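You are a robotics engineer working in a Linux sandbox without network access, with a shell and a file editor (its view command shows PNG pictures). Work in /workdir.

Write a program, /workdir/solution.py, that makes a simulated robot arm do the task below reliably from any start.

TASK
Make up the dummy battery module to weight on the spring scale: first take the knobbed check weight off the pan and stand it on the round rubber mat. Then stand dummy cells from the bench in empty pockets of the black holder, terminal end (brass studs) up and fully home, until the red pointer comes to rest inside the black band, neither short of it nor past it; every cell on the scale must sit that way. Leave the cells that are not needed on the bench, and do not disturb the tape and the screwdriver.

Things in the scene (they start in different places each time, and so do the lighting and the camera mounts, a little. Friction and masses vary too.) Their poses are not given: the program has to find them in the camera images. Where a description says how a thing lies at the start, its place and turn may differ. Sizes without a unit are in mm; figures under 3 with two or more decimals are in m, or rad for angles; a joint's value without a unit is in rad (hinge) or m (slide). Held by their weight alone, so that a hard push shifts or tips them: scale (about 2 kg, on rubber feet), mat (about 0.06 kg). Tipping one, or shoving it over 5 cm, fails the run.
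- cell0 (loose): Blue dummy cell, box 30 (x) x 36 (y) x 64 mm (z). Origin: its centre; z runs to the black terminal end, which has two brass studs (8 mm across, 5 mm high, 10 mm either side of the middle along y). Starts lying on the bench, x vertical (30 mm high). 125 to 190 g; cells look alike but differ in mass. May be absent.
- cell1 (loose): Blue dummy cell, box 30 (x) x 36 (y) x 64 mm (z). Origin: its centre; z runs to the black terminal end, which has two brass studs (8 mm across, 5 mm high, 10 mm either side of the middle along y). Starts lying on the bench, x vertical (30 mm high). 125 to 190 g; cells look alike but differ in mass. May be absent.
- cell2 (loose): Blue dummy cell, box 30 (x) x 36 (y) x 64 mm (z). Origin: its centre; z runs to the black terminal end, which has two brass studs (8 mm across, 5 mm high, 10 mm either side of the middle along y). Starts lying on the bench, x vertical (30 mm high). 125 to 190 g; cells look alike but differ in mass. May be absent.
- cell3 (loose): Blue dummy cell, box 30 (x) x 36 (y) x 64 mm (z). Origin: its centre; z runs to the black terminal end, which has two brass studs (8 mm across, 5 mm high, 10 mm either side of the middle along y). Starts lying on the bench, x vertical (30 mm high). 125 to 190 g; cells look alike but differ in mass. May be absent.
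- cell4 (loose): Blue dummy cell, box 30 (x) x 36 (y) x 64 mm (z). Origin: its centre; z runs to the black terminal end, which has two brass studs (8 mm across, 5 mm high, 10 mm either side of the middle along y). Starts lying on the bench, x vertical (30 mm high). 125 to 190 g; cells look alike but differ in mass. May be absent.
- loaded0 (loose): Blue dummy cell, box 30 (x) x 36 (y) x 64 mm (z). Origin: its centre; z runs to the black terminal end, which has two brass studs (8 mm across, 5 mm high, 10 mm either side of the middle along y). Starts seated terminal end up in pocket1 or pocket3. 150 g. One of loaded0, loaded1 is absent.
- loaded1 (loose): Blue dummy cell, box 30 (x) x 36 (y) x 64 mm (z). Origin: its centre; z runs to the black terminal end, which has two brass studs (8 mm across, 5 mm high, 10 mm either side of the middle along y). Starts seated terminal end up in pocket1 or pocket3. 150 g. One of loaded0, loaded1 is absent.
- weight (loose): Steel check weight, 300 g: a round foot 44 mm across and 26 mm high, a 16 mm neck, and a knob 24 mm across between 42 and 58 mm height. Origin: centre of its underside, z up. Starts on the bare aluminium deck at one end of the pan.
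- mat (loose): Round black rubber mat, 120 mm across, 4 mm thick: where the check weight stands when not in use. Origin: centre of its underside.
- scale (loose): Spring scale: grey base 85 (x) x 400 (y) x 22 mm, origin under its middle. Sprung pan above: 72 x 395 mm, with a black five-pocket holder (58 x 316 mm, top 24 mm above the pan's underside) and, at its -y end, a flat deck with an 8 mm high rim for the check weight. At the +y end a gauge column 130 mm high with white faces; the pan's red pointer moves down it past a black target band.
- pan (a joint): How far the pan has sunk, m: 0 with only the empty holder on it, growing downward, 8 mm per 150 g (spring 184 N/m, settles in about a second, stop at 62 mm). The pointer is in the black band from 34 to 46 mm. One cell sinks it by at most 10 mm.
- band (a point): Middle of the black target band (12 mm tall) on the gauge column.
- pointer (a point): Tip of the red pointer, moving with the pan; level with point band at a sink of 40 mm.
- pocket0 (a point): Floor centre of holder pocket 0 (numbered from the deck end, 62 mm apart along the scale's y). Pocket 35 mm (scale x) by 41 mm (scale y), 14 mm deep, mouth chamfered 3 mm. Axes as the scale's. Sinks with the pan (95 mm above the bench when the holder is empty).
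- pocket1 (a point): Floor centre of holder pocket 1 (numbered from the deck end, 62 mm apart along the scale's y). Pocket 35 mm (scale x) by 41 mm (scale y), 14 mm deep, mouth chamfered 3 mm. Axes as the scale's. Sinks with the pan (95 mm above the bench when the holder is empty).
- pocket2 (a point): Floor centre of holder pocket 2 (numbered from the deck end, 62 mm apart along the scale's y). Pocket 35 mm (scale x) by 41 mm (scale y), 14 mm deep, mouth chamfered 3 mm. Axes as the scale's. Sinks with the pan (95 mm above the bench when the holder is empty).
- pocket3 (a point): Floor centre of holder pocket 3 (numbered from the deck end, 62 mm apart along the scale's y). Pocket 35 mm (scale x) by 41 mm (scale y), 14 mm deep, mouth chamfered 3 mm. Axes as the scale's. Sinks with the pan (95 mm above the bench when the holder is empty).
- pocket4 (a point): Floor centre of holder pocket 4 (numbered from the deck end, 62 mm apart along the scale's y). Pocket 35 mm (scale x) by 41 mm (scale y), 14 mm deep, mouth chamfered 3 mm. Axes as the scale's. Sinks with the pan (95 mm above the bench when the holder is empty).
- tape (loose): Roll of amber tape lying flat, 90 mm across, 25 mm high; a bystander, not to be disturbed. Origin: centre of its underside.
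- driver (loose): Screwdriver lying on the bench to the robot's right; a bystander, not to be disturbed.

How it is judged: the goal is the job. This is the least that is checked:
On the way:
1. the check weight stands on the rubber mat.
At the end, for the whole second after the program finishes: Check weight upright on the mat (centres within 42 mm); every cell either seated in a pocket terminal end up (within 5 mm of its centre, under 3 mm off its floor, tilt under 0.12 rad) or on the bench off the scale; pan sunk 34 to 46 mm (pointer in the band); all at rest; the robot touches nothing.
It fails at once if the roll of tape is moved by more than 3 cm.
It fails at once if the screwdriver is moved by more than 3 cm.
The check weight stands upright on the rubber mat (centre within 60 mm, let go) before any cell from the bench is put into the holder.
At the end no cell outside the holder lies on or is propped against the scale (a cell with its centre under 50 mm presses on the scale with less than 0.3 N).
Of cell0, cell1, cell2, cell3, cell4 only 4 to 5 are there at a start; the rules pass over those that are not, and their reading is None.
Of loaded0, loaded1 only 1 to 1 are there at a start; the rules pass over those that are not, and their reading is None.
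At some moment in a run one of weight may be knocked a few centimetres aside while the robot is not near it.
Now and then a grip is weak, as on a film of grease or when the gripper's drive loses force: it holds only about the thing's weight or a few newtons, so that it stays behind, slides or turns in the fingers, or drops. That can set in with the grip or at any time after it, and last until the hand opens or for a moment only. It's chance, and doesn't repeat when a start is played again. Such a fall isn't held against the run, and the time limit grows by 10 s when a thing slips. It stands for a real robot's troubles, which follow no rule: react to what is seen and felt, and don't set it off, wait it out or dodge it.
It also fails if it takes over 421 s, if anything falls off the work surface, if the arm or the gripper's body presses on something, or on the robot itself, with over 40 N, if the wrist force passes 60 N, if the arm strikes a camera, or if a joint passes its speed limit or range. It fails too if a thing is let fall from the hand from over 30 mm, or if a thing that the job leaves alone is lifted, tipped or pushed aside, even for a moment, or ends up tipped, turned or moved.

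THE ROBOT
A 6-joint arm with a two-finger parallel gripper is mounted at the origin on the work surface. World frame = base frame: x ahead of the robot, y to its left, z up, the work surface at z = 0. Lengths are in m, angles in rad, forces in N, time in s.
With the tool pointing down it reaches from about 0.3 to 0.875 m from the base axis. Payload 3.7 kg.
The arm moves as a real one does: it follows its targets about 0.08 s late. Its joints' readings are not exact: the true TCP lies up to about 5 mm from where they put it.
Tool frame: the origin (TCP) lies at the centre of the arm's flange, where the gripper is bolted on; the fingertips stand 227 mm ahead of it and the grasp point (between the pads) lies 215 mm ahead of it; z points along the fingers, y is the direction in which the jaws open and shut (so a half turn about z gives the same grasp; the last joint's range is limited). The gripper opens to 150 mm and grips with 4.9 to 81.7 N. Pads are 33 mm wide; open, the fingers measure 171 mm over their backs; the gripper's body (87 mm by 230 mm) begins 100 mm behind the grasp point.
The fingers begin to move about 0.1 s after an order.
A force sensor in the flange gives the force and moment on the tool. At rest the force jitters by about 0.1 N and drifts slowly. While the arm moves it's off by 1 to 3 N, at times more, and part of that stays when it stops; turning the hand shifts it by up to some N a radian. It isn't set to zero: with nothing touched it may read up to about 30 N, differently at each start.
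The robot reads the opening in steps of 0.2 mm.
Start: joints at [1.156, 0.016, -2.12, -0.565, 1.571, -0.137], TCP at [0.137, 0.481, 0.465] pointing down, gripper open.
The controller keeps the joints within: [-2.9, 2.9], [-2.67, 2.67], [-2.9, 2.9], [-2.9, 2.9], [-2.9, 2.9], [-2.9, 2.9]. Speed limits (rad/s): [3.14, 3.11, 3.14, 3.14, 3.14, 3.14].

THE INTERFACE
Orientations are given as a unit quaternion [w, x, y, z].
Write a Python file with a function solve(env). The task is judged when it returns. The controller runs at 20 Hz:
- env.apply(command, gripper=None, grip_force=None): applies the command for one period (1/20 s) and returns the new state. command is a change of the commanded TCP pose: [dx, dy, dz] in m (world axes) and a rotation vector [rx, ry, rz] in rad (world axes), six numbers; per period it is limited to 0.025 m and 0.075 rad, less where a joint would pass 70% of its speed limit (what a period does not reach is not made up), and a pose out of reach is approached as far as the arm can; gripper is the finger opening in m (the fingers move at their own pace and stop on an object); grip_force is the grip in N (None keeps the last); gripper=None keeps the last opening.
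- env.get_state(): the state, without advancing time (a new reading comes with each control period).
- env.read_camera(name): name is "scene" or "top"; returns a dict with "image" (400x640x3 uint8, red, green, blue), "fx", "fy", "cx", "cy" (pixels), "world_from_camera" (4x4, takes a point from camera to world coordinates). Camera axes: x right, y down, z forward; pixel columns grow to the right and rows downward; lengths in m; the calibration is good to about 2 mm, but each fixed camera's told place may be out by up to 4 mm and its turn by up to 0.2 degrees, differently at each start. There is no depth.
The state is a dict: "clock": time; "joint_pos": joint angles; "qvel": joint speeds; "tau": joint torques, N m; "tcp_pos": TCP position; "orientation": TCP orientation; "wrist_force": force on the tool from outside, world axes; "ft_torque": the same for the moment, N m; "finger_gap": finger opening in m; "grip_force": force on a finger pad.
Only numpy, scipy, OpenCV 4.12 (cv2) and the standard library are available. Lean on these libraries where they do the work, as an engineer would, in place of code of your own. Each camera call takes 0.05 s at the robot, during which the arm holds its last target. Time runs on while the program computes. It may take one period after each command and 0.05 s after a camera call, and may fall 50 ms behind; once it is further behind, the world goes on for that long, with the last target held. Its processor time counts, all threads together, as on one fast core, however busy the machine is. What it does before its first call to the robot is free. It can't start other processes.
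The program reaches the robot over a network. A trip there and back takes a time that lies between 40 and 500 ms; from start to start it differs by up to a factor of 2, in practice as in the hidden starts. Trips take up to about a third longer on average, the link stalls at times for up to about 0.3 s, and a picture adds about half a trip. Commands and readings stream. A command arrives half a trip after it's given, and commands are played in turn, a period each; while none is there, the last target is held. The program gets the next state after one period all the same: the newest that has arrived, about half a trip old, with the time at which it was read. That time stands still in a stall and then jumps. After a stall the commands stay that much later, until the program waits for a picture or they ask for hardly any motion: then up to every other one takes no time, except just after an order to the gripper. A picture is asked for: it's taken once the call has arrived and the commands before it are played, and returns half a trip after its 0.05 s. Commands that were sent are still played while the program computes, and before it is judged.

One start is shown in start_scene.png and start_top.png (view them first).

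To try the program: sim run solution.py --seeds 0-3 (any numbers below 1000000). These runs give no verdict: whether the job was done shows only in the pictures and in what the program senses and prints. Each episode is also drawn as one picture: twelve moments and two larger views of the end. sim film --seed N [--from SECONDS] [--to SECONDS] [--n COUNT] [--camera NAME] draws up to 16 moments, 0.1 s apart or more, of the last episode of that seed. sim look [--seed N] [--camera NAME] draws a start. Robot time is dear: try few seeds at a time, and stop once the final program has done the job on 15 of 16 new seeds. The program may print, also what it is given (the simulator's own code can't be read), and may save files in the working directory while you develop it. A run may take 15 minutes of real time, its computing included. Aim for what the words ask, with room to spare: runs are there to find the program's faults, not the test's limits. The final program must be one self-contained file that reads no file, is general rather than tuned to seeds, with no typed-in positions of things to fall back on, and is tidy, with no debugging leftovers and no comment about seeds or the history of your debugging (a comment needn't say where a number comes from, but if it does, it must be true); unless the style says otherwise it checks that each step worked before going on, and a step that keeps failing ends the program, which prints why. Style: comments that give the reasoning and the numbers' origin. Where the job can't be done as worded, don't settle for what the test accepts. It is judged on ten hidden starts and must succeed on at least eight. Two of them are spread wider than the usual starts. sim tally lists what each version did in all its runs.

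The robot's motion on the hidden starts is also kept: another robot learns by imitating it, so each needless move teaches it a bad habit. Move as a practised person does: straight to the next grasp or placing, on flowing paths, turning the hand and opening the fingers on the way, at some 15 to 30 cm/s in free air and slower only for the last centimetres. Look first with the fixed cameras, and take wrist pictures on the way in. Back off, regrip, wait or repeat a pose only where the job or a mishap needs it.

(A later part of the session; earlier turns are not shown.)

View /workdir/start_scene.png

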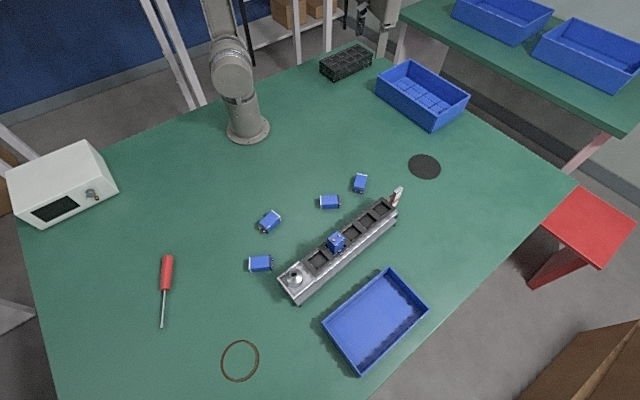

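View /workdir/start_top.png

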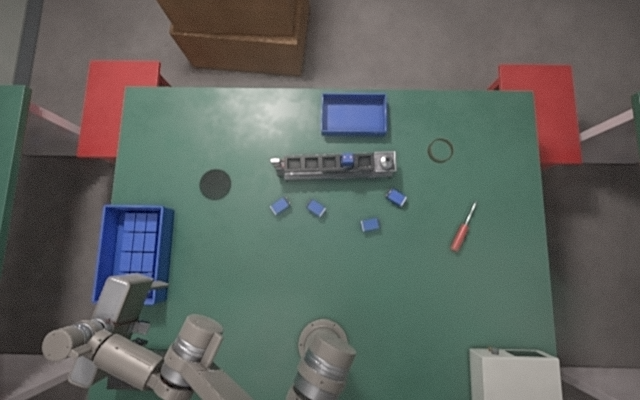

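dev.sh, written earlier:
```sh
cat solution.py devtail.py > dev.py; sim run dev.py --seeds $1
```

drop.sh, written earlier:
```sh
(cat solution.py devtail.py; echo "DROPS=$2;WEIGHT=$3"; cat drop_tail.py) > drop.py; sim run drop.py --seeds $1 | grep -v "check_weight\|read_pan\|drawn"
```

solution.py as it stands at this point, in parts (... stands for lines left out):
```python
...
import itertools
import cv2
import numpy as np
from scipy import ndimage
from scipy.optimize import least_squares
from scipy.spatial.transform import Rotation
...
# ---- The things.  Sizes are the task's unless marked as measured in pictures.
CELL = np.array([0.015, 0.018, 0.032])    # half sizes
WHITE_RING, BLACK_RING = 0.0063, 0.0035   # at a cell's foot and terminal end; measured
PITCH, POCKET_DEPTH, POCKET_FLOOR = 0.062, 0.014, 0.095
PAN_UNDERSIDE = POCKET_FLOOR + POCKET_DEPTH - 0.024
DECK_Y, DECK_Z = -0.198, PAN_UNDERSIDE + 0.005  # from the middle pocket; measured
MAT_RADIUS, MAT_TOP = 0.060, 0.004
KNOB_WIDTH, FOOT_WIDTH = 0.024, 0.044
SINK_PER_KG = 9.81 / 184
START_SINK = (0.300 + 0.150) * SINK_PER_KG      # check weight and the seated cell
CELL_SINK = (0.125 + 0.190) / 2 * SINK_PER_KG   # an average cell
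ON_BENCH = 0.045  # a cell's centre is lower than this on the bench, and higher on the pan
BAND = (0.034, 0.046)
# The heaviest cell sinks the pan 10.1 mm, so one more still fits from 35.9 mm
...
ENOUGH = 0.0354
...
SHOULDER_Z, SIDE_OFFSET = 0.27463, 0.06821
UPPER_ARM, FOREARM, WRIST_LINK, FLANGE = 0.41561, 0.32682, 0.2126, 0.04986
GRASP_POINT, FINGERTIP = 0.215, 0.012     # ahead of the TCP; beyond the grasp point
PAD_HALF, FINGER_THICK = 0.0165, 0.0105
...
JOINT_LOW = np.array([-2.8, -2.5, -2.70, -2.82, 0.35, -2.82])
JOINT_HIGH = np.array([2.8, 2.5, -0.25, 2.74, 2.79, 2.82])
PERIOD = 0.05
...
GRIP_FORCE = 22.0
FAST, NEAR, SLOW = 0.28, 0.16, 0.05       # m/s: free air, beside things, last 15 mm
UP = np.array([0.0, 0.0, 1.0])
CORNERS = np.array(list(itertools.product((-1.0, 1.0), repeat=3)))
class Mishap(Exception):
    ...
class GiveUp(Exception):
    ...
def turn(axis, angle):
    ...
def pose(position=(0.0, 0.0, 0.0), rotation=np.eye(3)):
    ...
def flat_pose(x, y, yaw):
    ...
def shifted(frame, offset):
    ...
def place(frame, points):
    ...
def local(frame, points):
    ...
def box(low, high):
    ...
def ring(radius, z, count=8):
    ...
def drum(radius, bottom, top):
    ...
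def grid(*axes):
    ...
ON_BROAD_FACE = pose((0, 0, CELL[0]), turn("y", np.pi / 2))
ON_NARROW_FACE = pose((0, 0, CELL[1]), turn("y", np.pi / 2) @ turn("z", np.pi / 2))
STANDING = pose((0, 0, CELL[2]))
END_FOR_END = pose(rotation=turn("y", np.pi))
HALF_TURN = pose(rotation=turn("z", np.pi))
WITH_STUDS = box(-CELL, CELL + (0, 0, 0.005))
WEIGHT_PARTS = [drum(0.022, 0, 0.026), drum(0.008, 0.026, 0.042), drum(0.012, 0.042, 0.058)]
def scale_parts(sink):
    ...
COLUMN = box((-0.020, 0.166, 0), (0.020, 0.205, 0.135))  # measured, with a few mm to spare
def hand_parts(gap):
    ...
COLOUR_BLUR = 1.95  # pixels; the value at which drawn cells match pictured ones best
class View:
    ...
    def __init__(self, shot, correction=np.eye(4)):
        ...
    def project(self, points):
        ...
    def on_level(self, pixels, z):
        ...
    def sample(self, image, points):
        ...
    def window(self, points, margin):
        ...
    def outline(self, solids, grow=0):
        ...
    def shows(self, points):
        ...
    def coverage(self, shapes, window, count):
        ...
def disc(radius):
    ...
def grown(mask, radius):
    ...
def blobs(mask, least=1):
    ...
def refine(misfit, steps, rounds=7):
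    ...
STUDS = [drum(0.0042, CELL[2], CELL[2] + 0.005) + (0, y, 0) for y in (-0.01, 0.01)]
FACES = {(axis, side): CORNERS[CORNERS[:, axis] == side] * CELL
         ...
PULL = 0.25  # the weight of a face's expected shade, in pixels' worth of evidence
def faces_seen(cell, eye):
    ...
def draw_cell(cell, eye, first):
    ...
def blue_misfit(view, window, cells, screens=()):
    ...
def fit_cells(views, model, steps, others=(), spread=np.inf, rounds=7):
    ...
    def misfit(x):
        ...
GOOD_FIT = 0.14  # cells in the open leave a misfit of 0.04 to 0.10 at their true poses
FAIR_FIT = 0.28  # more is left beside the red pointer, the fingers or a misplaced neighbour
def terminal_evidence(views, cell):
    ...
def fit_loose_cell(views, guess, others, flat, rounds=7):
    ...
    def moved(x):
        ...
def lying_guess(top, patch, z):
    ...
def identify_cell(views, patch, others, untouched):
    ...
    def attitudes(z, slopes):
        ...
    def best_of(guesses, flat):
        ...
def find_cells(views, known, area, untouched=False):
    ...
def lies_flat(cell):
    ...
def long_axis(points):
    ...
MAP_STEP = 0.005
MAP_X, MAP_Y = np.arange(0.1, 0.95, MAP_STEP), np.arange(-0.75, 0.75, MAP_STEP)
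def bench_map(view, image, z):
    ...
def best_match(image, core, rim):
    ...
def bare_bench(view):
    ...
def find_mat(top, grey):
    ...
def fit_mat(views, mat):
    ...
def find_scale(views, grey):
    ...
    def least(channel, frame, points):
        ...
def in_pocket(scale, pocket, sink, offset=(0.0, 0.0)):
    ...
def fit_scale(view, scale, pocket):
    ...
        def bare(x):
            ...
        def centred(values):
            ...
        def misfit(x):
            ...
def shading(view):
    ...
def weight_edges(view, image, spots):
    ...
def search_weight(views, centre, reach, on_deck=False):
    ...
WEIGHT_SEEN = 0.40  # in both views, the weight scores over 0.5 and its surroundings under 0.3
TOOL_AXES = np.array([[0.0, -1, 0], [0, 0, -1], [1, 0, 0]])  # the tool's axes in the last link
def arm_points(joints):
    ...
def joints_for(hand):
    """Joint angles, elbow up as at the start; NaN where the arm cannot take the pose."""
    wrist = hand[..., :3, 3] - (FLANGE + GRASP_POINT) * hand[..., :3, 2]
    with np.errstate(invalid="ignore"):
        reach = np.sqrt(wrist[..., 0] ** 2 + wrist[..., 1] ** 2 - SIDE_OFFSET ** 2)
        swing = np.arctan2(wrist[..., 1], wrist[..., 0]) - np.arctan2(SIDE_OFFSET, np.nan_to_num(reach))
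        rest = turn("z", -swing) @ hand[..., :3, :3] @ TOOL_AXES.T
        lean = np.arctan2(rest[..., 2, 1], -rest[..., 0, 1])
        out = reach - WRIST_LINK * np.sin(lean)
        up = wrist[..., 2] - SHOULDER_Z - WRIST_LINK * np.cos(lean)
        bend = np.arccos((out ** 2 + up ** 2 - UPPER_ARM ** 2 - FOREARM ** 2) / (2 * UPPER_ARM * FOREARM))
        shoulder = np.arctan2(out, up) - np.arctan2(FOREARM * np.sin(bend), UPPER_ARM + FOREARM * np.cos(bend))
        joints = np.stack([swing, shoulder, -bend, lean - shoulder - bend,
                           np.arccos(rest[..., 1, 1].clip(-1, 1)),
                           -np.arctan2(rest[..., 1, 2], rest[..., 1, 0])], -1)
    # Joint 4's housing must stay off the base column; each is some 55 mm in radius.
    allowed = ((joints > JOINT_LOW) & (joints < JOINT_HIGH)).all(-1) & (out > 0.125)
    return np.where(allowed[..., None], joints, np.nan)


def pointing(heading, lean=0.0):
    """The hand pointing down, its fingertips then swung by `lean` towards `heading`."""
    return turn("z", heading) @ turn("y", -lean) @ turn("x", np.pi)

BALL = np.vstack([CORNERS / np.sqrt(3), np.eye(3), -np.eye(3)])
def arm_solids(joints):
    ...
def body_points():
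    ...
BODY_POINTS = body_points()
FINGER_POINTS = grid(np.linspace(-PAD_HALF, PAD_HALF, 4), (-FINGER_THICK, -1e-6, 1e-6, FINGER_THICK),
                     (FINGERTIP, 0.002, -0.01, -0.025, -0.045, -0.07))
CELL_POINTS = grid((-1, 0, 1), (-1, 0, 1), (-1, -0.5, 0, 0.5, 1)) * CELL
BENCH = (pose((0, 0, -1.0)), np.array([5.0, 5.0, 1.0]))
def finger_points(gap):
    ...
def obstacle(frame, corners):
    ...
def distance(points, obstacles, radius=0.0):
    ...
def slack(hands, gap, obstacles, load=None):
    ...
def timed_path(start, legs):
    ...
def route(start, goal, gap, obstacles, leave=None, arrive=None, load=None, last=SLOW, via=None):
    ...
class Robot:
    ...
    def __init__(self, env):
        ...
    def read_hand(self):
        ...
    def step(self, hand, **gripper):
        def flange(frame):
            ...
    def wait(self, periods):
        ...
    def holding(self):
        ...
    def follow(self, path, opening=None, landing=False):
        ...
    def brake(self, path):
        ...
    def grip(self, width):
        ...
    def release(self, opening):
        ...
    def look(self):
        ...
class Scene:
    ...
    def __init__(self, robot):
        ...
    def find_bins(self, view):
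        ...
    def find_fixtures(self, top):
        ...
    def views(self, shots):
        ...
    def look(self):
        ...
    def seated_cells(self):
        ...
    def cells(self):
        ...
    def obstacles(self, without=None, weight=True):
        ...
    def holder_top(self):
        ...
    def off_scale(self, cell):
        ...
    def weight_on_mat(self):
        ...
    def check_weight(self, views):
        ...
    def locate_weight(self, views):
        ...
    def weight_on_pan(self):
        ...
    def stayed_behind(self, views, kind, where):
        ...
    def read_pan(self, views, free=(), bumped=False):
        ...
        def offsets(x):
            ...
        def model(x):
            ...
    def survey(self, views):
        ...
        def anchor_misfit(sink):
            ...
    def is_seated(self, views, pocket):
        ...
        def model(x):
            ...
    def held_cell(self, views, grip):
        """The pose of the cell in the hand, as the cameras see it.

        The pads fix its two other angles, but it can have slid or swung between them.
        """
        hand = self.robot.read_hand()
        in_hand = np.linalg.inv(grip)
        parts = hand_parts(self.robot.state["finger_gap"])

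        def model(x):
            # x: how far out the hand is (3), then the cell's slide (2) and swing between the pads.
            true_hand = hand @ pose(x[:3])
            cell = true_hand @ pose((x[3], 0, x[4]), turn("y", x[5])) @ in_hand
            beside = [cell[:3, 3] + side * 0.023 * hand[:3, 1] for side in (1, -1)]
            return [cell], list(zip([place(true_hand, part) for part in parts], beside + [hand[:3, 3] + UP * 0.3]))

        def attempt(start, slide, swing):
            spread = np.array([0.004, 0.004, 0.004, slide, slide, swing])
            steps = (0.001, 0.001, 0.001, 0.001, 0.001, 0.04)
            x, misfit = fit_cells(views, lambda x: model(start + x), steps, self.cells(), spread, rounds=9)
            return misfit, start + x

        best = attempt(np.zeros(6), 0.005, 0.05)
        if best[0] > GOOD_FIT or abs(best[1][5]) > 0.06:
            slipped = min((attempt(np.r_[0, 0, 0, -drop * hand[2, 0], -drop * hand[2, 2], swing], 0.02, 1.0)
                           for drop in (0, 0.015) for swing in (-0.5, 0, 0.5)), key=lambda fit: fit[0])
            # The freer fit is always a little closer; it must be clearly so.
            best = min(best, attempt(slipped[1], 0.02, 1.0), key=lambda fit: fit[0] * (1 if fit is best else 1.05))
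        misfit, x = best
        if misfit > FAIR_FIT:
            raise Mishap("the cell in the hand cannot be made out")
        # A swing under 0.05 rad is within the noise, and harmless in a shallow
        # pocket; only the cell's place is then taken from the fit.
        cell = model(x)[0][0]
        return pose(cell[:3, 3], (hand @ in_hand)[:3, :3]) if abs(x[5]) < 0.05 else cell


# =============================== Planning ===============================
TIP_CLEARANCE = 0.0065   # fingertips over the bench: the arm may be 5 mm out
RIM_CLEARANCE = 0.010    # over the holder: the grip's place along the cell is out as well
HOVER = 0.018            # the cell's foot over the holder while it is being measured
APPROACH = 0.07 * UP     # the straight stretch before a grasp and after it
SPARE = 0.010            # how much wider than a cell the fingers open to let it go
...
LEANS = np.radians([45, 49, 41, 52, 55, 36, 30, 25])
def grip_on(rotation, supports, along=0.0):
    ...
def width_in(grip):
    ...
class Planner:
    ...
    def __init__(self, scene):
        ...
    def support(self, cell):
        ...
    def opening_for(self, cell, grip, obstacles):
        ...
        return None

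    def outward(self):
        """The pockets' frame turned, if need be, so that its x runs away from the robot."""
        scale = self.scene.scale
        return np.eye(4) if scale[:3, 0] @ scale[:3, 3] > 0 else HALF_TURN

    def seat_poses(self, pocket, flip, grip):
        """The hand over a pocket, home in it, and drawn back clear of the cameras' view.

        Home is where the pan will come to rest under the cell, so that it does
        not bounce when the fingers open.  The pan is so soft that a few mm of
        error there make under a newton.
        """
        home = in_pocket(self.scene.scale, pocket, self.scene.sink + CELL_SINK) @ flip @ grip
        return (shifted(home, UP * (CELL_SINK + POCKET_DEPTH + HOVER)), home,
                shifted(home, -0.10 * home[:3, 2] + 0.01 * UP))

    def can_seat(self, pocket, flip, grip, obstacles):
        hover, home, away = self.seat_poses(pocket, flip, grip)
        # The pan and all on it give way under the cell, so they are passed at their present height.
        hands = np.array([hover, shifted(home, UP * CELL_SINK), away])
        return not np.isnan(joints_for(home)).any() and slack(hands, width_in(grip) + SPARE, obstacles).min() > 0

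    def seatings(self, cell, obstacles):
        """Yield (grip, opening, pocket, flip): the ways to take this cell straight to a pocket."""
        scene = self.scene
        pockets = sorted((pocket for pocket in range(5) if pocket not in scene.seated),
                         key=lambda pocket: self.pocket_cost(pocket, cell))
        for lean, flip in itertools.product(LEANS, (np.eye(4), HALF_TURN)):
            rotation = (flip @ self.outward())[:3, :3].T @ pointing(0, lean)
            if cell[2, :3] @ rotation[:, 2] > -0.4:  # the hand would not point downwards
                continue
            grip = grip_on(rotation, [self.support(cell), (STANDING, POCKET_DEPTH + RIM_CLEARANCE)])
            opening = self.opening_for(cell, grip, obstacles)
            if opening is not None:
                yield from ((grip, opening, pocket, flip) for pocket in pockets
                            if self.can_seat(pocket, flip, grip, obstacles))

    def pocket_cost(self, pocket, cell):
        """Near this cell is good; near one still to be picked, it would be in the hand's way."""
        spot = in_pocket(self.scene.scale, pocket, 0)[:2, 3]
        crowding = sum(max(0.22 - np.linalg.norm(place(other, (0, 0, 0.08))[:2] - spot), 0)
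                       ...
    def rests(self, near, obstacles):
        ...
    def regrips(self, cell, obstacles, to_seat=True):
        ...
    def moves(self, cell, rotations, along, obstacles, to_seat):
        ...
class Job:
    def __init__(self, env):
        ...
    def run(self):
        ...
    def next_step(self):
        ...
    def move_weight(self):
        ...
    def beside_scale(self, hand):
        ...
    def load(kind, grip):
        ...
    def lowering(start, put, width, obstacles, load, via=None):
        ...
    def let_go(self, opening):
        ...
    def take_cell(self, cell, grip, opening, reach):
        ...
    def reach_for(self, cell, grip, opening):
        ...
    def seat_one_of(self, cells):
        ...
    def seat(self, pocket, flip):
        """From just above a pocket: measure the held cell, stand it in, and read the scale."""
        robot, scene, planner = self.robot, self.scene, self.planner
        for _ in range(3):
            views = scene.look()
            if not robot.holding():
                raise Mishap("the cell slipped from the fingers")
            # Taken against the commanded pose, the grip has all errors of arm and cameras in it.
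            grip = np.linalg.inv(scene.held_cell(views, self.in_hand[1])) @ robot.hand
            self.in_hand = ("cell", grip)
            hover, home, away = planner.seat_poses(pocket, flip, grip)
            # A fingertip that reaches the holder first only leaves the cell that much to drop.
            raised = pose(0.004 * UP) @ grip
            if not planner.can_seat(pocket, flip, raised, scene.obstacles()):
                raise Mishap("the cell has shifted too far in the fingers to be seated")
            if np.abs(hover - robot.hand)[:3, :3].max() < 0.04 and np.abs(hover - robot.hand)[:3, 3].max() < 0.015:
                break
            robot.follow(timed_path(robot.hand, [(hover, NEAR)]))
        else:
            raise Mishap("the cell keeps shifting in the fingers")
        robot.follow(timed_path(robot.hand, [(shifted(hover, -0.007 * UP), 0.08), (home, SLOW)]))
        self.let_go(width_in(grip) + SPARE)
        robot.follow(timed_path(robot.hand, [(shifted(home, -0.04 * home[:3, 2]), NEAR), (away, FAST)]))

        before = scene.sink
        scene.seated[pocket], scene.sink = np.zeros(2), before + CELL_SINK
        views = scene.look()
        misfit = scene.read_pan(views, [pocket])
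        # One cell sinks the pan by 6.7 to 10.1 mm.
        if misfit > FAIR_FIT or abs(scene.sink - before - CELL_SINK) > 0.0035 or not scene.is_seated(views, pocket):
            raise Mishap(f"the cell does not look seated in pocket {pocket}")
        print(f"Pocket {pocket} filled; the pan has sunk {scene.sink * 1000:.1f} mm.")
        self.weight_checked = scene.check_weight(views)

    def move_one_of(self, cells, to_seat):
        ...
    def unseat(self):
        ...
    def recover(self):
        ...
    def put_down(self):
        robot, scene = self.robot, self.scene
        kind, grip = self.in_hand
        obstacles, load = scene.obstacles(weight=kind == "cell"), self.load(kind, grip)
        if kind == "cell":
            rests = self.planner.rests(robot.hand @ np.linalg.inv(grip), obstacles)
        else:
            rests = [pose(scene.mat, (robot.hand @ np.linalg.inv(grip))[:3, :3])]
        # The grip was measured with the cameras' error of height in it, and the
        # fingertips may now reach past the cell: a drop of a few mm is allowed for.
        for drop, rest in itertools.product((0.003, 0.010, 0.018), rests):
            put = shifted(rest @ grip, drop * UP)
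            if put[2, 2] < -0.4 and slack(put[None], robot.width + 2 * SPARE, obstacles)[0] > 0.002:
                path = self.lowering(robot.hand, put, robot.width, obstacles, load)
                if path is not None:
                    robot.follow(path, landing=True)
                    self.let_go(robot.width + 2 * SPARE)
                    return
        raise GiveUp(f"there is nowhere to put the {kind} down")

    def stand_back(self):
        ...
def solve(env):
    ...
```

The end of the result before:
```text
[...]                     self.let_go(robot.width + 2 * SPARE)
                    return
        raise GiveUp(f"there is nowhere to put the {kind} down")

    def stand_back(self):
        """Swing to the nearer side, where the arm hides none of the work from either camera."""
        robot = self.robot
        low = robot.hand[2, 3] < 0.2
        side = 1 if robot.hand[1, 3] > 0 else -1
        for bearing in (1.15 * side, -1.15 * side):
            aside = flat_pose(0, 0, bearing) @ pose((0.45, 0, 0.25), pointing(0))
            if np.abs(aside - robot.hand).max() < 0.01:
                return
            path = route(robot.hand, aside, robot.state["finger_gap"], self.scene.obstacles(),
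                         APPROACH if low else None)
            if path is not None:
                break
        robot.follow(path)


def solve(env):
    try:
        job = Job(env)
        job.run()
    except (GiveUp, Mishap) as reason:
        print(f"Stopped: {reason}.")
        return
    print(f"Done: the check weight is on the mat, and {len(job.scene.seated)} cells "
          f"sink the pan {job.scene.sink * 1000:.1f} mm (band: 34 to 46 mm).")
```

```bash
cd /workdir && cat devtail.py; echo ------; cat dev.sh drop.sh; echo -----; cat drop_tail.py; echo ------; cat fake.py; echo -----; cat rp.py; cat ed.py; cat t17.py; ls runs | tail -30; sim tally
```

```text

import pickle, time, os, traceback
_solve=solve
class Rec:
    def __init__(s,env): s.env=env; s.log=[]
    def apply(s,c,**k):
        st=s.env.apply(c,**k); s.log.append(('apply',np.array(c),k,st)); return st
    def get_state(s):
        st=s.env.get_state(); s.log.append(('state',st)); return st
    def read_camera(s,n):
        c=s.env.read_camera(n); s.log.append(('cam',n,c)); return c
def solve(env):
    r=Rec(env)
    try: _solve(r)
    except Exception: traceback.print_exc()
    finally:
        st=[e for e in r.log if e[0]=='cam'][0][2]['world_from_camera']
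        name=f"runs/r{len(os.listdir('runs')):03d}_{int(st[0,3]*1e5)}.pkl"; print(name)
        pickle.dump(r.log,open(name,'wb'))

_fc=fit_cells; _last=[]
def fit_cells(*a,**k):
    x,m=_fc(*a,**k); _last.append((x,m)); return x,m
def _wrap(cls,name,show):
    f=getattr(cls,name)
    def g(self,*a,**k):
        del _last[:]
        out=f(self,*a,**k); print('    ',name,show(self,out,*a)); return out
    setattr(cls,name,g)
_r=lambda v:np.round(np.asarray(v)*1e3,1).tolist()
_wrap(Scene,'held_cell',lambda s,o,v,g:(round(s.robot.state['clock'],1),len(_last),_r(_last[-1][0]),round(_last[-1][1],3),'corr',_r((o[:3,3]-(s.robot.hand@np.linalg.inv(g))[:3,3]))))
_wrap(Scene,'read_pan',lambda s,o,*a:(_r(s.sink),_r(_last[-1][0][1:]),round(o,3)))
_wrap(Scene,'is_seated',lambda s,o,*a:(o,_r(_last[-1][0]),round(_last[-1][1],3)))
_wrap(Scene,'check_weight',lambda s,o,*a:(o,_r(s.weight[:2,3]-s.mat[:2])))
------
cat solution.py devtail.py > dev.py; sim run dev.py --seeds $1
(cat solution.py devtail.py; echo "DROPS=$2;WEIGHT=$3"; cat drop_tail.py) > drop.py; sim run drop.py --seeds $1 | grep -v "check_weight\|read_pan\|drawn"
-----

# Test only: open the fingers for an instant at a random point of some carries.
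import random
_fo=Robot.follow; _left=[DROPS]
def follow(self,path,opening=None,landing=False):
    wt=self.width is not None and self.width<0.027
    if path is not None and self.width is not None and len(path)>35 and _left[0] and wt==WEIGHT and random.random()<.8:
        _left[0]-=1
        ok=[i for i in range(8,len(path))]
        k=random.choice(ok) if wt else int(len(path)*random.uniform(.3,1.))-1
        n=[0];ap=self.env.apply
        def apply(c,**g):
            n[0]+=1
            if n[0]==k: g=dict(gripper=self.width+.004);print('DROP',k,len(path),np.round(self.hand[:3,3],3),round(self.state['clock'],1))
            if n[0]==k+5: g=dict(gripper=0.);self.env.apply=ap
            return ap(c,**g)
        self.env.apply=apply
    return _fo(self,path,opening,landing)
Robot.follow=follow
_wrap(Scene,'survey',lambda s,o,*a:(list(s.seated),[np.r_[c[:3,3],c[2,:3]].round(2).tolist() for c in s.loose],s.weight[:3,3].round(3))) 
------
# planner-only dry run on recorded first pictures
import solution as S, numpy as np, time, sys
from t1 import D
st0=D[0]['s']
class Env:
    def __init__(s,d): s.d=d
    def get_state(s): return st0
    def apply(s,c,**k): return st0
    def read_camera(s,n): return s.d[n][0]
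def dry(job,verbose=True):
    r,sc=job.robot,job.scene; ev=[]; T=[0]
    def follow(path,opening=None,landing=False):
        assert path is not None
        r.hand=path[-1];T[0]+=len(path)*.05
    r.follow=follow; r.grip=lambda w:None; r.release=lambda o:None
    sc.look=lambda:None; sc.check_weight=lambda v:True; sc.read_pan=lambda v,f=():0; sc.is_seated=lambda v,p:True
    r.holding=lambda:True; sc.held_cell=lambda v,g:r.hand@np.linalg.inv(g)
    oc=job.take_cell
    def tc(cell,grip,opening,reach):
        h=cell@grip; ev.append((round(np.degrees(np.arccos(min(1,-h[2,2])))),round(opening*1e3))); oc(cell,grip,opening,reach)
    job.take_cell=tc; ts=[]
    try:
        while 1:
            t=time.time()
            if not job.next_step(): break
            ts.append(round(time.time()-t,2))
    except (S.GiveUp,S.Mishap) as e: ev.append(str(e))
    return ev,ts,round(T[0],1)
if __name__=='__main__':
  S.print=lambda *a:None
  for k,d in enumerate(D):
    t=time.time();job=S.Job(Env(d));sc=job.scene
    print(k,round(time.time()-t,2),len(sc.loose),len(sc.fixtures),[np.r_[c[:2,3],np.arctan2(c[1,2],c[0,2]),abs(c[2,0])].round(2).tolist() for c in sc.loose])
    print('   ',dry(job))
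-----
import solution as S, numpy as np, cv2, sys
from solution import *
from sheet import load,looks
np.set_printoptions(suppress=True,linewidth=170,precision=2)
class Rob(Robot):
    def __init__(s,K): s.K=K;s.at(0)
    def at(s,i):
        s.shots,s.state=s.K[i];s.hand=s.read_hand();g=s.state['finger_gap'];s.width=g if s.state['grip_force']>2 else None
    def look(s): return s.shots
def start(n):
    K=looks(load(n));r=Rob(K);return K,r,Scene(r)
def resid(v,cells,screens=(),m=7):
    w=v.window(np.vstack([place(c,CORNERS*CELL) for c in cells]),m);h=v.hidden;v.hidden=h*False
    r=blue_misfit(v,w,cells,screens);v.hidden=h;b=v.blue[w];k=~v.clipped[w];R=b*0;R[k]=r[:k.sum()]
    im=np.vstack([v.shot['image'][w][...,::-1],np.dstack([np.clip(40+2*b,0,255)]*3),np.dstack([np.clip(128+8*R,0,255)]*3)]).astype(np.uint8)
    return im,r[k.sum():]*2
def show(ims,z=5):
    H=max(i.shape[0] for i in ims);cv2.imwrite('pics/a.png',cv2.resize(np.hstack([np.pad(i,((0,H-i.shape[0]),(0,2),(0,0))) for i in ims]),None,fx=z,fy=z,interpolation=0))
class Ed:
    def __enter__(e): e.s=open('solution.py').read(); return e
    def __exit__(e,t,*a):
        if t is None: open('solution.py','w').write(e.s)
    def rep(e,a,b):
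        assert e.s.count(a)==1,(a,e.s.count(a)); e.s=e.s.replace(a,b)
    def between(e,a,b,new):
        i=e.s.index(a);j=e.s.index(b,i);e.s=e.s[:i]+new+e.s[j:]
from rp import *
import time
oi=S.identify_cell
def ic(*a):
    t=time.time();m,c=oi(*a);print('     ',len(a[1]),round(m,3),c[:3,3],c[2,:3],round(time.time()-t,2));return m,c
for n,idx in ((7,0),):
    K,r,sc=start(n);S.identify_cell=ic
    print(n,[(i,round(st['clock']),round(st['finger_gap']*1e3),round(st['joint_pos'][0],1)) for i,(s,st) in enumerate(K)])
    for i,(s,st) in enumerate(K):
        if i and abs(st['joint_pos'][0])>.9 and (n!=8 or i<4):
            r.at(i);t=time.time();sc.survey(sc.look());print(i,list(sc.seated),sc.sink,sc.loose[0][:3,3],sc.loose[0][2,:3],round(time.time()-t,1));pl=Planner(sc)
            print('   plans',[(next(pl.seatings(c,sc.obstacles(without=c)),0)!=0,next(pl.regrips(c,sc.obstacles(without=c)),0)!=0) for c in sc.loose])
    S.identify_cell=oi
for i in (3,6):
  r.at(i);V=sc.look();sc.survey(V);V=sc.look()
  if i==3: ims=[]
  ims+=[resid(v,[sc.seated_cells()[0],sc.loose[0]])[0] for v in V]
show(ims,7)
r.at(7);V=sc.look();sc.loose=sc.loose[:-1];sc.sink=.008
of=S.fit_cells
def fc(*a,**k):
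    x,m=of(*a,**k);print('    ',x*1e3,round(m,3));return x,m
S.fit_cells=fc
sc.held_cell(V,np.linalg.inv(shifted(in_pocket(sc.scale,0,.008),UP*.032))@r.hand)
r000_32182.pkl
r001_31646.pkl
r002_30679.pkl
r003_32972.pkl
r004_30743.pkl
r005_31570.pkl
r006_34375.pkl
r007_33774.pkl
r008_30408.pkl
r009_34375.pkl
r010_31485.pkl
r011_34240.pkl
r012_34375.pkl
r013_30408.pkl
r014_33774.pkl
version 1, grab.py: 1 runs, on seeds 0; peak wrist force 0 N, highest fall 0 mm, largest shift of a thing to be left alone 0 mm
version 2, explore.py: 1 runs, on seeds 0; peak wrist force 2 N, highest fall 0 mm, largest shift of a thing to be left alone 0 mm
version 3, grab.py: 11 runs, on seeds 1-11; peak wrist force 0 N, highest fall 0 mm, largest shift of a thing to be left alone 0 mm
version 4, dev.py: 1 runs, on seeds 0; peak wrist force 7 N, highest fall 0 mm, largest shift of a thing to be left alone 0 mm
version 5, dev.py: 3 runs, on seeds 1-3; peak wrist force 35 N, highest fall 0 mm, largest shift of a thing to be left alone 0 mm
version 6, calib.py: 3 runs, on seeds 4-6; peak wrist force 60 N, highest fall 0 mm, largest shift of a thing to be left alone 0 mm
version 7, part.py: 1 runs, on seeds 6; peak wrist force 4 N, highest fall 0 mm, largest shift of a thing to be left alone 0 mm
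version 8, drop.py: 3 runs, on seeds 6-8; peak wrist force 7 N, highest fall 103 mm, largest shift of a thing to be left alone 0 mm
version 9, swing.py: 2 runs, on seeds 9-10; peak wrist force 11 N, highest fall 3 mm, largest shift of a thing to be left alone 0 mm
version 10, drop.py: 3 runs, on seeds 6-8; peak wrist force 15 N, highest fall 83 mm, largest shift of a thing to be left alone 0 mm
The program as it stands hasn't run.
```

```bash
cd /workdir && cat > t20.py <<'E'
import glob,pickle,numpy as np,solution as S
np.set_printoptions(suppress=True,linewidth=170,precision=2)
Q=[];T=[];V=[];N=[];C=[]
for n,f in enumerate(sorted(glob.glob('runs/*.pkl'))):
    for e in pickle.load(open(f,'rb')):
        if e[0]=='apply':
            s=e[3];Q.append(s['joint_pos']);T.append(s['tau']);V.append(s['qvel']);N.append(n);C.append(s['clock'])
Q,T,V,N,C=map(np.array,(Q,T,V,N,C))
# potential energy features -> gradient
def U(q):
    (a,b,c,d),side,h=S.arm_points(q)
    return np.c_[b[:,2],c[:,2],d[:,2],h[:,2,0],h[:,2,1],h[:,2,2],np.sin(q[:,1]),np.sin(q[:,1]-q[:,2])]
G=np.stack([(U(Q+1e-5*np.eye(6)[j])-U(Q))/1e-5 for j in range(6)],1)
R=T*0
for j in range(6):
    A=np.c_[G[:,j],np.tanh(V[:,j]/.02),V[:,j],np.ones(len(Q))]
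    R[:,j]=T[:,j]-A@np.linalg.lstsq(A,T[:,j],rcond=None)[0]
print(R.std(0))
(a,b,c,d),side,h=S.arm_points(Q)
rear=d+S.SIDE_OFFSET*side-0.07*h[:,:3,2]
ax=(c-b)/S.FOREARM; v=rear-b; lat=(v*side).sum(1); inp=np.linalg.norm(v-ax*(v*ax).sum(1)[:,None]-side*lat[:,None],axis=1)
D=np.hypot(inp,lat)
for lo,hi in((0,.04),(.04,.05),(.05,.06),(.06,.07),(.07,.09),(.09,.15)):
    k=(D>lo)&(D<=hi)
    if k.any(): print(lo,hi,k.sum(),R[k].mean(0),np.abs(R[k]).max(0))
for n in np.unique(N):
    i=np.where(N==n)[0];i=i[D[i].argmin()];print(n,round(C[i],1),Q[i],round(lat[i],3),round(inp[i],3),R[i])
E
python3 t20.py
```

```text
[2.81 6.63 2.13 0.67 0.15 0.17]
0 0.04 52 [-0.17  3.71  1.15 -0.19 -0.07  0.19] [ 2.79 12.73  2.79  0.89  0.49  0.26]
0.04 0.05 34 [ 0.83  0.17  0.56  0.07  0.09 -0.05] [ 5.74 17.97  2.67  1.19  0.32  0.26]
0.05 0.06 112 [ 1.1  -1.26 -0.77 -0.18  0.02 -0.02] [ 9.71 22.   13.12  2.76  0.52  0.57]
0.06 0.07 381 [ 0.08  0.51 -0.48 -0.03 -0.01 -0.01] [12.32 18.6  14.07  2.53  0.38  0.6 ]
0.07 0.09 1581 [ 0.45 -0.45 -0.03 -0.05 -0.02  0.05] [12.14 37.35 13.84  3.94  0.48  0.95]
0.09 0.15 4723 [ 0.46  0.36 -0.01  0.09 -0.03 -0.01] [38.94 57.86 18.65  6.4   0.9   2.48]
0 41.7 [-0.3   0.87 -2.56 -2.64  1.69 -0.12] 0.06 0.041 [-2.44  6.85  0.76  1.17  0.22 -0.13]
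1 36.1 [-0.56  0.97 -2.58 -2.78  1.9  -0.3 ] 0.046 0.014 [ 1.9   7.98  1.03 -1.04  0.17 -0.24]
2 32.0 [-0.65  0.77 -1.29  0.27  1.71  0.14] 0.058 0.011 [ 1.43 -6.28 -6.58 -0.05  0.15 -0.05]
3 42.3 [-0.94  0.65 -1.52  0.14  1.79  0.23] 0.053 0.038 [ 9.84 -6.82 -9.14 -0.71  0.02 -0.02]
4 117.9 [-0.35  1.01 -2.46 -2.67  1.74 -0.17] 0.057 0.035 [ 0.23 -1.03 -0.19  0.04  0.06  0.07]
5 157.5 [-0.29  1.   -2.51 -2.64  1.72 -0.18] 0.057 0.043 [-0.27 -7.83 -2.03  0.02  0.01 -0.04]
6 1.9 [ 1.16  0.02 -2.12 -0.56  1.57 -0.14] 0.068 0.173 [-3.51 -5.05 -1.66 -0.11  0.03  0.01]
7 22.2 [-0.52  0.94 -2.52 -2.62  2.06 -0.34] 0.035 0.052 [-2.37  6.7  -1.42 -1.06 -0.2  -0.22]
8 22.3 [-0.38  0.9  -2.47 -2.56  1.78 -0.22] 0.053 0.06 [-0.87  6.52 -1.8   0.97  0.22  0.19]
9 60.9 [-0.53  1.35 -2.46 -2.77  2.19  2.36] 0.028 0.025 [ 2.04  8.55  2.48 -0.35 -0.23  0.14]
10 51.0 [-0.76  0.74 -1.37  0.19  1.86  0.31] 0.048 0.026 [ 8.3  -5.15 -7.75 -0.31  0.01 -0.02]
11 20.2 [-0.81  0.79 -1.29  0.25  1.81  0.25] 0.051 0.014 [  5.62 -14.65  -2.13  -0.94   0.13  -0.  ]
12 22.7 [ 0.09  0.92 -2.41 -2.54  1.49  0.08] 0.074 0.063 [-1.52 16.63  7.11  0.76 -0.02  0.  ]
13 128.3 [-0.38  1.05 -2.45 -2.69  1.78 -0.22] 0.053 0.032 [-0.52 -5.49 -2.28 -0.14  0.02 -0.02]
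14 69.8 [-0.47  1.17 -2.27 -2.7   1.99 -0.36] 0.04 0.033 [ 0.02  3.46  0.86 -0.58 -0.12  0.02]
```

```bash
cd /workdir && cat > e1.py <<'E'
from ed import Ed
with Ed() as e:
    e.rep('''    allowed = ((joints > JOINT_LOW) & (joints < JOINT_HIGH)).all(-1) & (out > 0.125)
''','''    allowed = ((joints > JOINT_LOW) & (joints < JOINT_HIGH)).all(-1) & (out > 0.125)
    # With joint 4 folded back, joint 5 swings the tail of the last motor (70 mm
    # long) towards the forearm.  It was found clear at 38 mm from the forearm's axis.
    fold, twist = joints[..., 3], joints[..., 4]
    tail = np.hypot((0.07 * np.sin(twist) * np.cos(fold) - WRIST_LINK * np.sin(fold)).clip(0),
                    SIDE_OFFSET + 0.07 * np.cos(twist))
    allowed &= (fold > -2) | (tail > 0.038)
''')
    e.rep('''        """The pose of the cell in the hand, as the cameras see it.
''','''        """The pose of the cell in the hand as the cameras see it, and the hand's pose in its frame.
''')
    e.rep('''        cell = model(x)[0][0]
        return pose(cell[:3, 3], (hand @ in_hand)[:3, :3]) if abs(x[5]) < 0.05 else cell
''','''        cell = model(x)[0][0]
        if abs(x[5]) < 0.05:
            cell = pose(cell[:3, 3], (hand @ in_hand)[:3, :3])
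        return cell, np.linalg.inv(cell) @ hand @ pose(x[:3])
''')
    e.between('''    def seat_poses(self''','''    def seatings(self''','''    def seat_poses(self, pocket, flip, grip):
        """The hand over a pocket, and home in it.

        Home is where the pan will come to rest under the cell, so that it does
        not bounce when the fingers open.  The pan is so soft that a few mm of
        error there make under a newton.
        """
        home = in_pocket(self.scene.scale, pocket, self.scene.sink + CELL_SINK) @ flip @ grip
        return shifted(home, UP * (CELL_SINK + POCKET_DEPTH + HOVER)), home

    @staticmethod
    def way_out(home):
        """Back along the fingers until they are off the cell, then out of the cameras' way."""
        for back, up in ((0.10, 0.01), (0.07, 0.03), (0.05, 0.04)):
            away = shifted(home, up * UP - back * home[:3, 2])
            if not np.isnan(joints_for(away)).any():
                break
        return [(shifted(home, -0.04 * home[:3, 2]), NEAR), (away, FAST)]

    def room_at(self, pocket, flip, grip, obstacles):
        hover, home = self.seat_poses(pocket, flip, grip)
        # The pan and all on it give way under the cell, so they are passed at their present height.
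        hands = np.array([hover, shifted(home, UP * CELL_SINK), self.way_out(home)[-1][0]])
        return slack(hands, width_in(grip) + SPARE, obstacles).min()

    def can_seat(self, pocket, flip, grip, obstacles):
        """Whether there is room, and the joints can still follow a correction of the aim by 10 mm."""
        aims = [shifted(hand, 0.010 * way) for hand in self.seat_poses(pocket, flip, grip) for way in BALL[-6:]]
        return not np.isnan(joints_for(np.array(aims))).any() and self.room_at(pocket, flip, grip, obstacles) > 0

''')
    e.between('''            # Taken against the commanded pose''','''        before = scene.sink''','''            cell, grip = scene.held_cell(views, self.in_hand[1])
            self.in_hand = ("cell", grip)
            # A fingertip that reaches the holder a few mm early only presses the pan
            # down, and leaves the cell that much to drop inside its pocket.
            if planner.room_at(pocket, flip, pose(0.004 * UP) @ grip, scene.obstacles()) < -0.006:
                raise Mishap("the cell has shifted too far in the fingers to be seated")
            # Taken against the commanded pose, the grip has all errors of arm and cameras in it.
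            hover, home = planner.seat_poses(pocket, flip, np.linalg.inv(cell) @ robot.hand)
            if np.abs(hover - robot.hand)[:3, :3].max() < 0.04 and np.abs(hover - robot.hand)[:3, 3].max() < 0.015:
                break
            robot.follow(timed_path(robot.hand, [(hover, NEAR)]))
        else:
            raise Mishap("the cell keeps shifting in the fingers")
        way_out = timed_path(home, planner.way_out(home))
        if way_out is None:
            raise Mishap("the hand could not be drawn back from the pocket")
        robot.follow(timed_path(robot.hand, [(shifted(hover, -0.007 * UP), 0.08), (home, SLOW)]))
        self.let_go(width_in(grip) + SPARE)
        robot.follow(way_out)

''')
    e.rep('''        # The grip was measured with the cameras' error of height in it, and the
        # fingertips may now reach past the cell: a drop of a few mm is allowed for.''','''        # The load may have shifted, and the fingertips may now reach past it:
        # a drop of a few mm is allowed for.''')
    e.rep("KNOB_WIDTH, FOOT_WIDTH = 0.024, 0.044","KNOB_WIDTH = 0.024")
E
python3 e1.py; grep -n FOOT_WIDTH solution.py
sed -i 's/sc.held_cell=lambda v,g:r.hand@np.linalg.inv(g)/sc.held_cell=lambda v,g:(r.hand@np.linalg.inv(g),g)/' fake.py
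sed -i "s/_r((o\[:3,3\]-/_r((o[0][:3,3]-/" devtail.py
sed -i 's/if n\[0\]==k: g=dict(gripper=self.width+.004)/if n[0]==k and self.width: g=dict(gripper=self.width+.004)/; s/if n\[0\]==k+5: g=dict(gripper=0.);self.env.apply=ap/if n[0]==k+5: g=dict(gripper=0.) if self.width else g;self.env.apply=ap/' drop_tail.py
python3 fake.py
cat > t21.py <<'E'
from fake import *
import pickle
L=[]
for d in D:
    sc=S.Job(Env(d)).scene
    print(np.r_[sc.scale[:2,3],np.arctan2(sc.scale[1,0],sc.scale[0,0])].round(2),sc.anchor,sc.mat[:2].round(2),[(f[:2,3].round(2).tolist(),h.round(2).tolist()) for f,h in sc.fixtures])
E
python3 t21.py
```

```text
0 0.47 5 7 [[0.49, -0.15, -0.86, 1.0], [0.47, 0.24, -1.18, 1.0], [0.46, -0.26, 1.42, 1.0], [0.43, -0.01, 1.5, 1.0], [0.41, 0.11, -0.63, 1.0]]
    ([(45, 60), (45, 60), (45, 60), (38, 60), 'the hand could not be drawn back from the pocket'], [0.01, 0.03, 0.03, 0.03], 40.0)
1 0.43 4 7 [[0.53, 0.26, 1.17, 1.0], [0.49, -0.21, -1.33, 1.0], [0.47, -0.0, 1.44, 1.0], [0.41, -0.27, -1.15, 1.0]]
    ([(45, 60), (38, 60), (45, 60), (45, 60)], [0.01, 0.03, 0.02, 0.02, 0.02], 40.5)
2 0.49 5 7 [[0.53, -0.08, 1.15, 1.0], [0.48, 0.18, 0.91, 1.0], [0.49, -0.2, -1.28, 1.0], [0.41, 0.14, -0.99, 1.0], [0.39, -0.32, -1.27, 1.0]]
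    ([(45, 60), (45, 54), (45, 60), (0, 60), (45, 60)], [0.01, 0.04, 0.05, 0.05, 0.08, 0.04], 44.9)
3 0.43 4 6 [[0.49, 0.22, -1.08, 1.0], [0.49, -0.21, 1.16, 1.0], [0.42, -0.02, -1.35, 1.0], [0.39, -0.26, -1.44, 1.0]]
    ([(45, 60), (45, 60), (38, 60), (0, 60), (41, 60)], [0.01, 0.04, 0.04, 0.02, 0.06, 0.02], 44.0)
4 0.46 5 7 [[0.5, -0.05, 1.09, 1.0], [0.49, -0.24, -0.85, 1.0], [0.45, 0.27, 1.1, 1.0], [0.41, 0.13, -1.16, 1.0], [0.4, -0.14, -0.98, 1.0]]
    ([(45, 60), (45, 60), (45, 60), 'the hand could not be drawn back from the pocket'], [0.02, 0.04, 0.04], 31.5)
5 0.42 4 7 [[0.54, -0.12, -1.16, 1.0], [0.51, 0.02, 1.63, 1.0], [0.46, 0.28, 1.11, 1.0], [0.44, 0.11, -1.07, 1.0]]
    ([(45, 60), (45, 60), (38, 60), (38, 60)], [0.01, 0.04, 0.04, 0.04, 0.02], 40.1)
6 0.48 5 8 [[0.51, -0.05, 1.41, 1.0], [0.47, 0.07, -1.19, 1.0], [0.47, -0.32, 1.51, 1.0], [0.46, -0.11, -0.78, 1.0], [0.47, 0.24, -1.28, 1.0]]
    ([(45, 60), (0, 60), (45, 60), (0, 54), (45, 60), (0, 60), (45, 60)], [0.01, 0.03, 0.13, 0.06, 0.09, 0.05, 0.11, 0.03], 51.1)
7 0.48 5 6 [[0.48, 0.08, 1.27, 1.0], [0.47, -0.28, 1.15, 1.0], [0.43, 0.18, -1.17, 1.0], [0.42, -0.04, -1.2, 1.0], [0.42, -0.21, -1.6, 1.0]]
    ([(35, 60), 'the hand could not be drawn back from the pocket'], [0.01], 14.6)
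8 0.49 5 7 [[0.5, 0.1, -1.33, 1.0], [0.49, 0.24, -1.14, 1.0], [0.48, -0.04, 1.32, 1.0], [0.47, -0.21, -1.13, 1.0], [0.46, -0.34, 0.93, 1.0]]
    ([(45, 60), (45, 60), (0, 60), (41, 60), (0, 60), (45, 60)], [0.01, 0.05, 0.05, 0.1, 0.03, 0.1, 0.03], 47.8)
9 0.43 4 7 [[0.48, 0.07, 1.17, 1.0], [0.48, -0.31, -1.16, 1.0], [0.47, -0.18, -1.56, 1.0], [0.46, -0.04, -1.25, 1.0]]
    ([(45, 60), (45, 60), (45, 60), (45, 60)], [0.01, 0.02, 0.01, 0.02, 0.02], 41.6)
10 0.49 5 7 [[0.49, -0.26, -1.19, 1.0], [0.5, 0.04, -1.35, 1.0], [0.5, 0.28, 1.58, 1.0], [0.42, -0.08, -0.99, 1.0], [0.38, -0.21, 1.23, 1.0]]
    ([(45, 60), (45, 60), (38, 60), (45, 60)], [0.01, 0.01, 0.03, 0.02, 0.02], 40.1)
11 0.42 4 6 [[0.51, -0.06, -1.47, 1.0], [0.47, -0.32, 0.98, 1.0], [0.45, 0.27, 0.93, 1.0], [0.4, -0.18, -0.98, 1.0]]
    ([(45, 60), (35, 60), (45, 60), (45, 60)], [0.01, 0.03, 0.02, 0.01, 0.01], 41.9)
[ 0.66 -0.02 -0.14] 3 [0.52 0.47] [([0.7, -0.4], [0.04, 0.05, 0.02]), ([0.48, -0.43], [0.02, 0.1, 0.02]), ([0.22, 0.54], [0.02, 0.08, 0.02]), ([0.04, 0.01], [0.05, 0.09, 0.02]), ([-0.08, -0.64], [0.15, 0.08, 0.02]), ([0.84, -0.1], [0.13, 0.09, 0.06]), ([0.34, 0.67], [0.11, 0.14, 0.06])]
[ 0.65 -0.04 -0.11] 1 [0.56 0.41] [([0.69, -0.42], [0.05, 0.05, 0.02]), ([0.4, -0.49], [0.1, 0.02, 0.02]), ([0.39, 0.53], [0.02, 0.06, 0.02]), ([0.04, 0.02], [0.05, 0.09, 0.02]), ([-0.02, -0.6], [0.07, 0.15, 0.02]), ([0.84, -0.1], [0.09, 0.13, 0.06]), ([0.34, 0.67], [0.14, 0.11, 0.06])]
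[0.65 0.03 0.02] 1 [0.56 0.35] [([0.96, 0.18], [0.43, 0.01, 0.02]), ([0.66, -0.36], [0.05, 0.05, 0.02]), ([0.47, -0.48], [0.1, 0.02, 0.02]), ([0.04, 0.01], [0.05, 0.09, 0.02]), ([-0.08, -0.64], [0.09, 0.15, 0.02]), ([0.84, -0.11], [0.13, 0.08, 0.06]), ([0.34, 0.67], [0.11, 0.14, 0.06])]
[ 0.65  0.02 -0.12] 3 [0.49 0.42] [([0.65, -0.4], [0.05, 0.05, 0.02]), ([0.44, -0.45], [0.02, 0.1, 0.02]), ([0.04, 0.02], [0.04, 0.09, 0.02]), ([-0.03, -0.61], [0.05, 0.14, 0.02]), ([0.83, -0.1], [0.09, 0.13, 0.06]), ([0.34, 0.66], [0.11, 0.14, 0.06])]
[ 0.61 -0.    0.13] 3 [0.55 0.43] [([0.64, -0.4], [0.05, 0.05, 0.02]), ([0.47, -0.49], [0.1, 0.02, 0.02]), ([0.04, 0.01], [0.05, 0.09, 0.02]), ([-0.02, -0.64], [0.03, 0.14, 0.02]), ([-0.05, -0.74], [0.03, 0.02, 0.02]), ([0.84, -0.1], [0.13, 0.09, 0.06]), ([0.34, 0.67], [0.14, 0.11, 0.06])]
[ 0.65 -0.03 -0.03] 3 [0.52 0.43] [([0.71, -0.37], [0.05, 0.05, 0.02]), ([0.44, -0.48], [0.1, 0.02, 0.02]), ([0.04, 0.01], [0.05, 0.09, 0.02]), ([-0.07, -0.64], [0.08, 0.14, 0.02]), ([-0.13, -0.52], [0.02, 0.02, 0.02]), ([0.84, -0.1], [0.09, 0.13, 0.06]), ([0.33, 0.66], [0.11, 0.14, 0.06])]
[ 0.62  0.06 -0.06] 1 [0.53 0.4 ] [([0.68, -0.41], [0.04, 0.05, 0.02]), ([0.42, -0.49], [0.02, 0.1, 0.02]), ([0.24, 0.53], [0.02, 0.11, 0.02]), ([0.04, 0.0], [0.05, 0.09, 0.02]), ([-0.03, -0.6], [0.07, 0.15, 0.02]), ([-0.01, -0.11], [0.02, 0.01, 0.02]), ([0.84, -0.11], [0.13, 0.09, 0.06]), ([0.34, 0.66], [0.14, 0.11, 0.06])]
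[0.63 0.   0.08] 1 [0.54 0.36] [([0.7, -0.38], [0.04, 0.05, 0.02]), ([0.46, -0.47], [0.02, 0.1, 0.02]), ([0.04, 0.01], [0.05, 0.09, 0.02]), ([-0.07, -0.63], [0.16, 0.09, 0.02]), ([0.84, -0.11], [0.13, 0.09, 0.06]), ([0.34, 0.66], [0.14, 0.11, 0.06])]
[ 0.64  0.02 -0.08] 1 [0.48 0.38] [([1.08, -0.01], [0.74, 0.15, 0.02]), ([0.68, -0.35], [0.05, 0.05, 0.02]), ([0.44, -0.44], [0.1, 0.02, 0.02]), ([0.04, 0.01], [0.05, 0.09, 0.02]), ([-0.02, -0.61], [0.06, 0.15, 0.02]), ([0.84, -0.1], [0.09, 0.13, 0.06]), ([0.34, 0.66], [0.14, 0.11, 0.06])]
[ 0.67 -0.04 -0.1 ] 3 [0.56 0.38] [([0.68, -0.36], [0.05, 0.05, 0.02]), ([0.46, -0.49], [0.02, 0.1, 0.02]), ([0.03, 0.01], [0.05, 0.09, 0.02]), ([-0.01, 0.56], [0.02, 0.01, 0.02]), ([-0.09, -0.64], [0.1, 0.14, 0.02]), ([0.84, -0.1], [0.09, 0.13, 0.06]), ([0.34, 0.66], [0.14, 0.11, 0.06])]
[0.66 0.02 0.08] 3 [0.55 0.42] [([0.64, -0.37], [0.05, 0.05, 0.02]), ([0.45, -0.46], [0.1, 0.02, 0.02]), ([0.24, 0.53], [0.02, 0.1, 0.02]), ([0.04, 0.01], [0.05, 0.09, 0.02]), ([-0.03, -0.6], [0.07, 0.15, 0.02]), ([0.84, -0.1], [0.13, 0.09, 0.06]), ([0.34, 0.67], [0.11, 0.14, 0.06])]
[ 0.66  0.01 -0.13] 1 [0.52 0.46] [([0.71, -0.39], [0.05, 0.05, 0.02]), ([0.42, -0.49], [0.1, 0.02, 0.02]), ([0.04, 0.01], [0.05, 0.09, 0.02]), ([-0.04, -0.62], [0.06, 0.14, 0.02]), ([0.84, -0.1], [0.13, 0.09, 0.06]), ([0.34, 0.66], [0.14, 0.11, 0.06])]
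```

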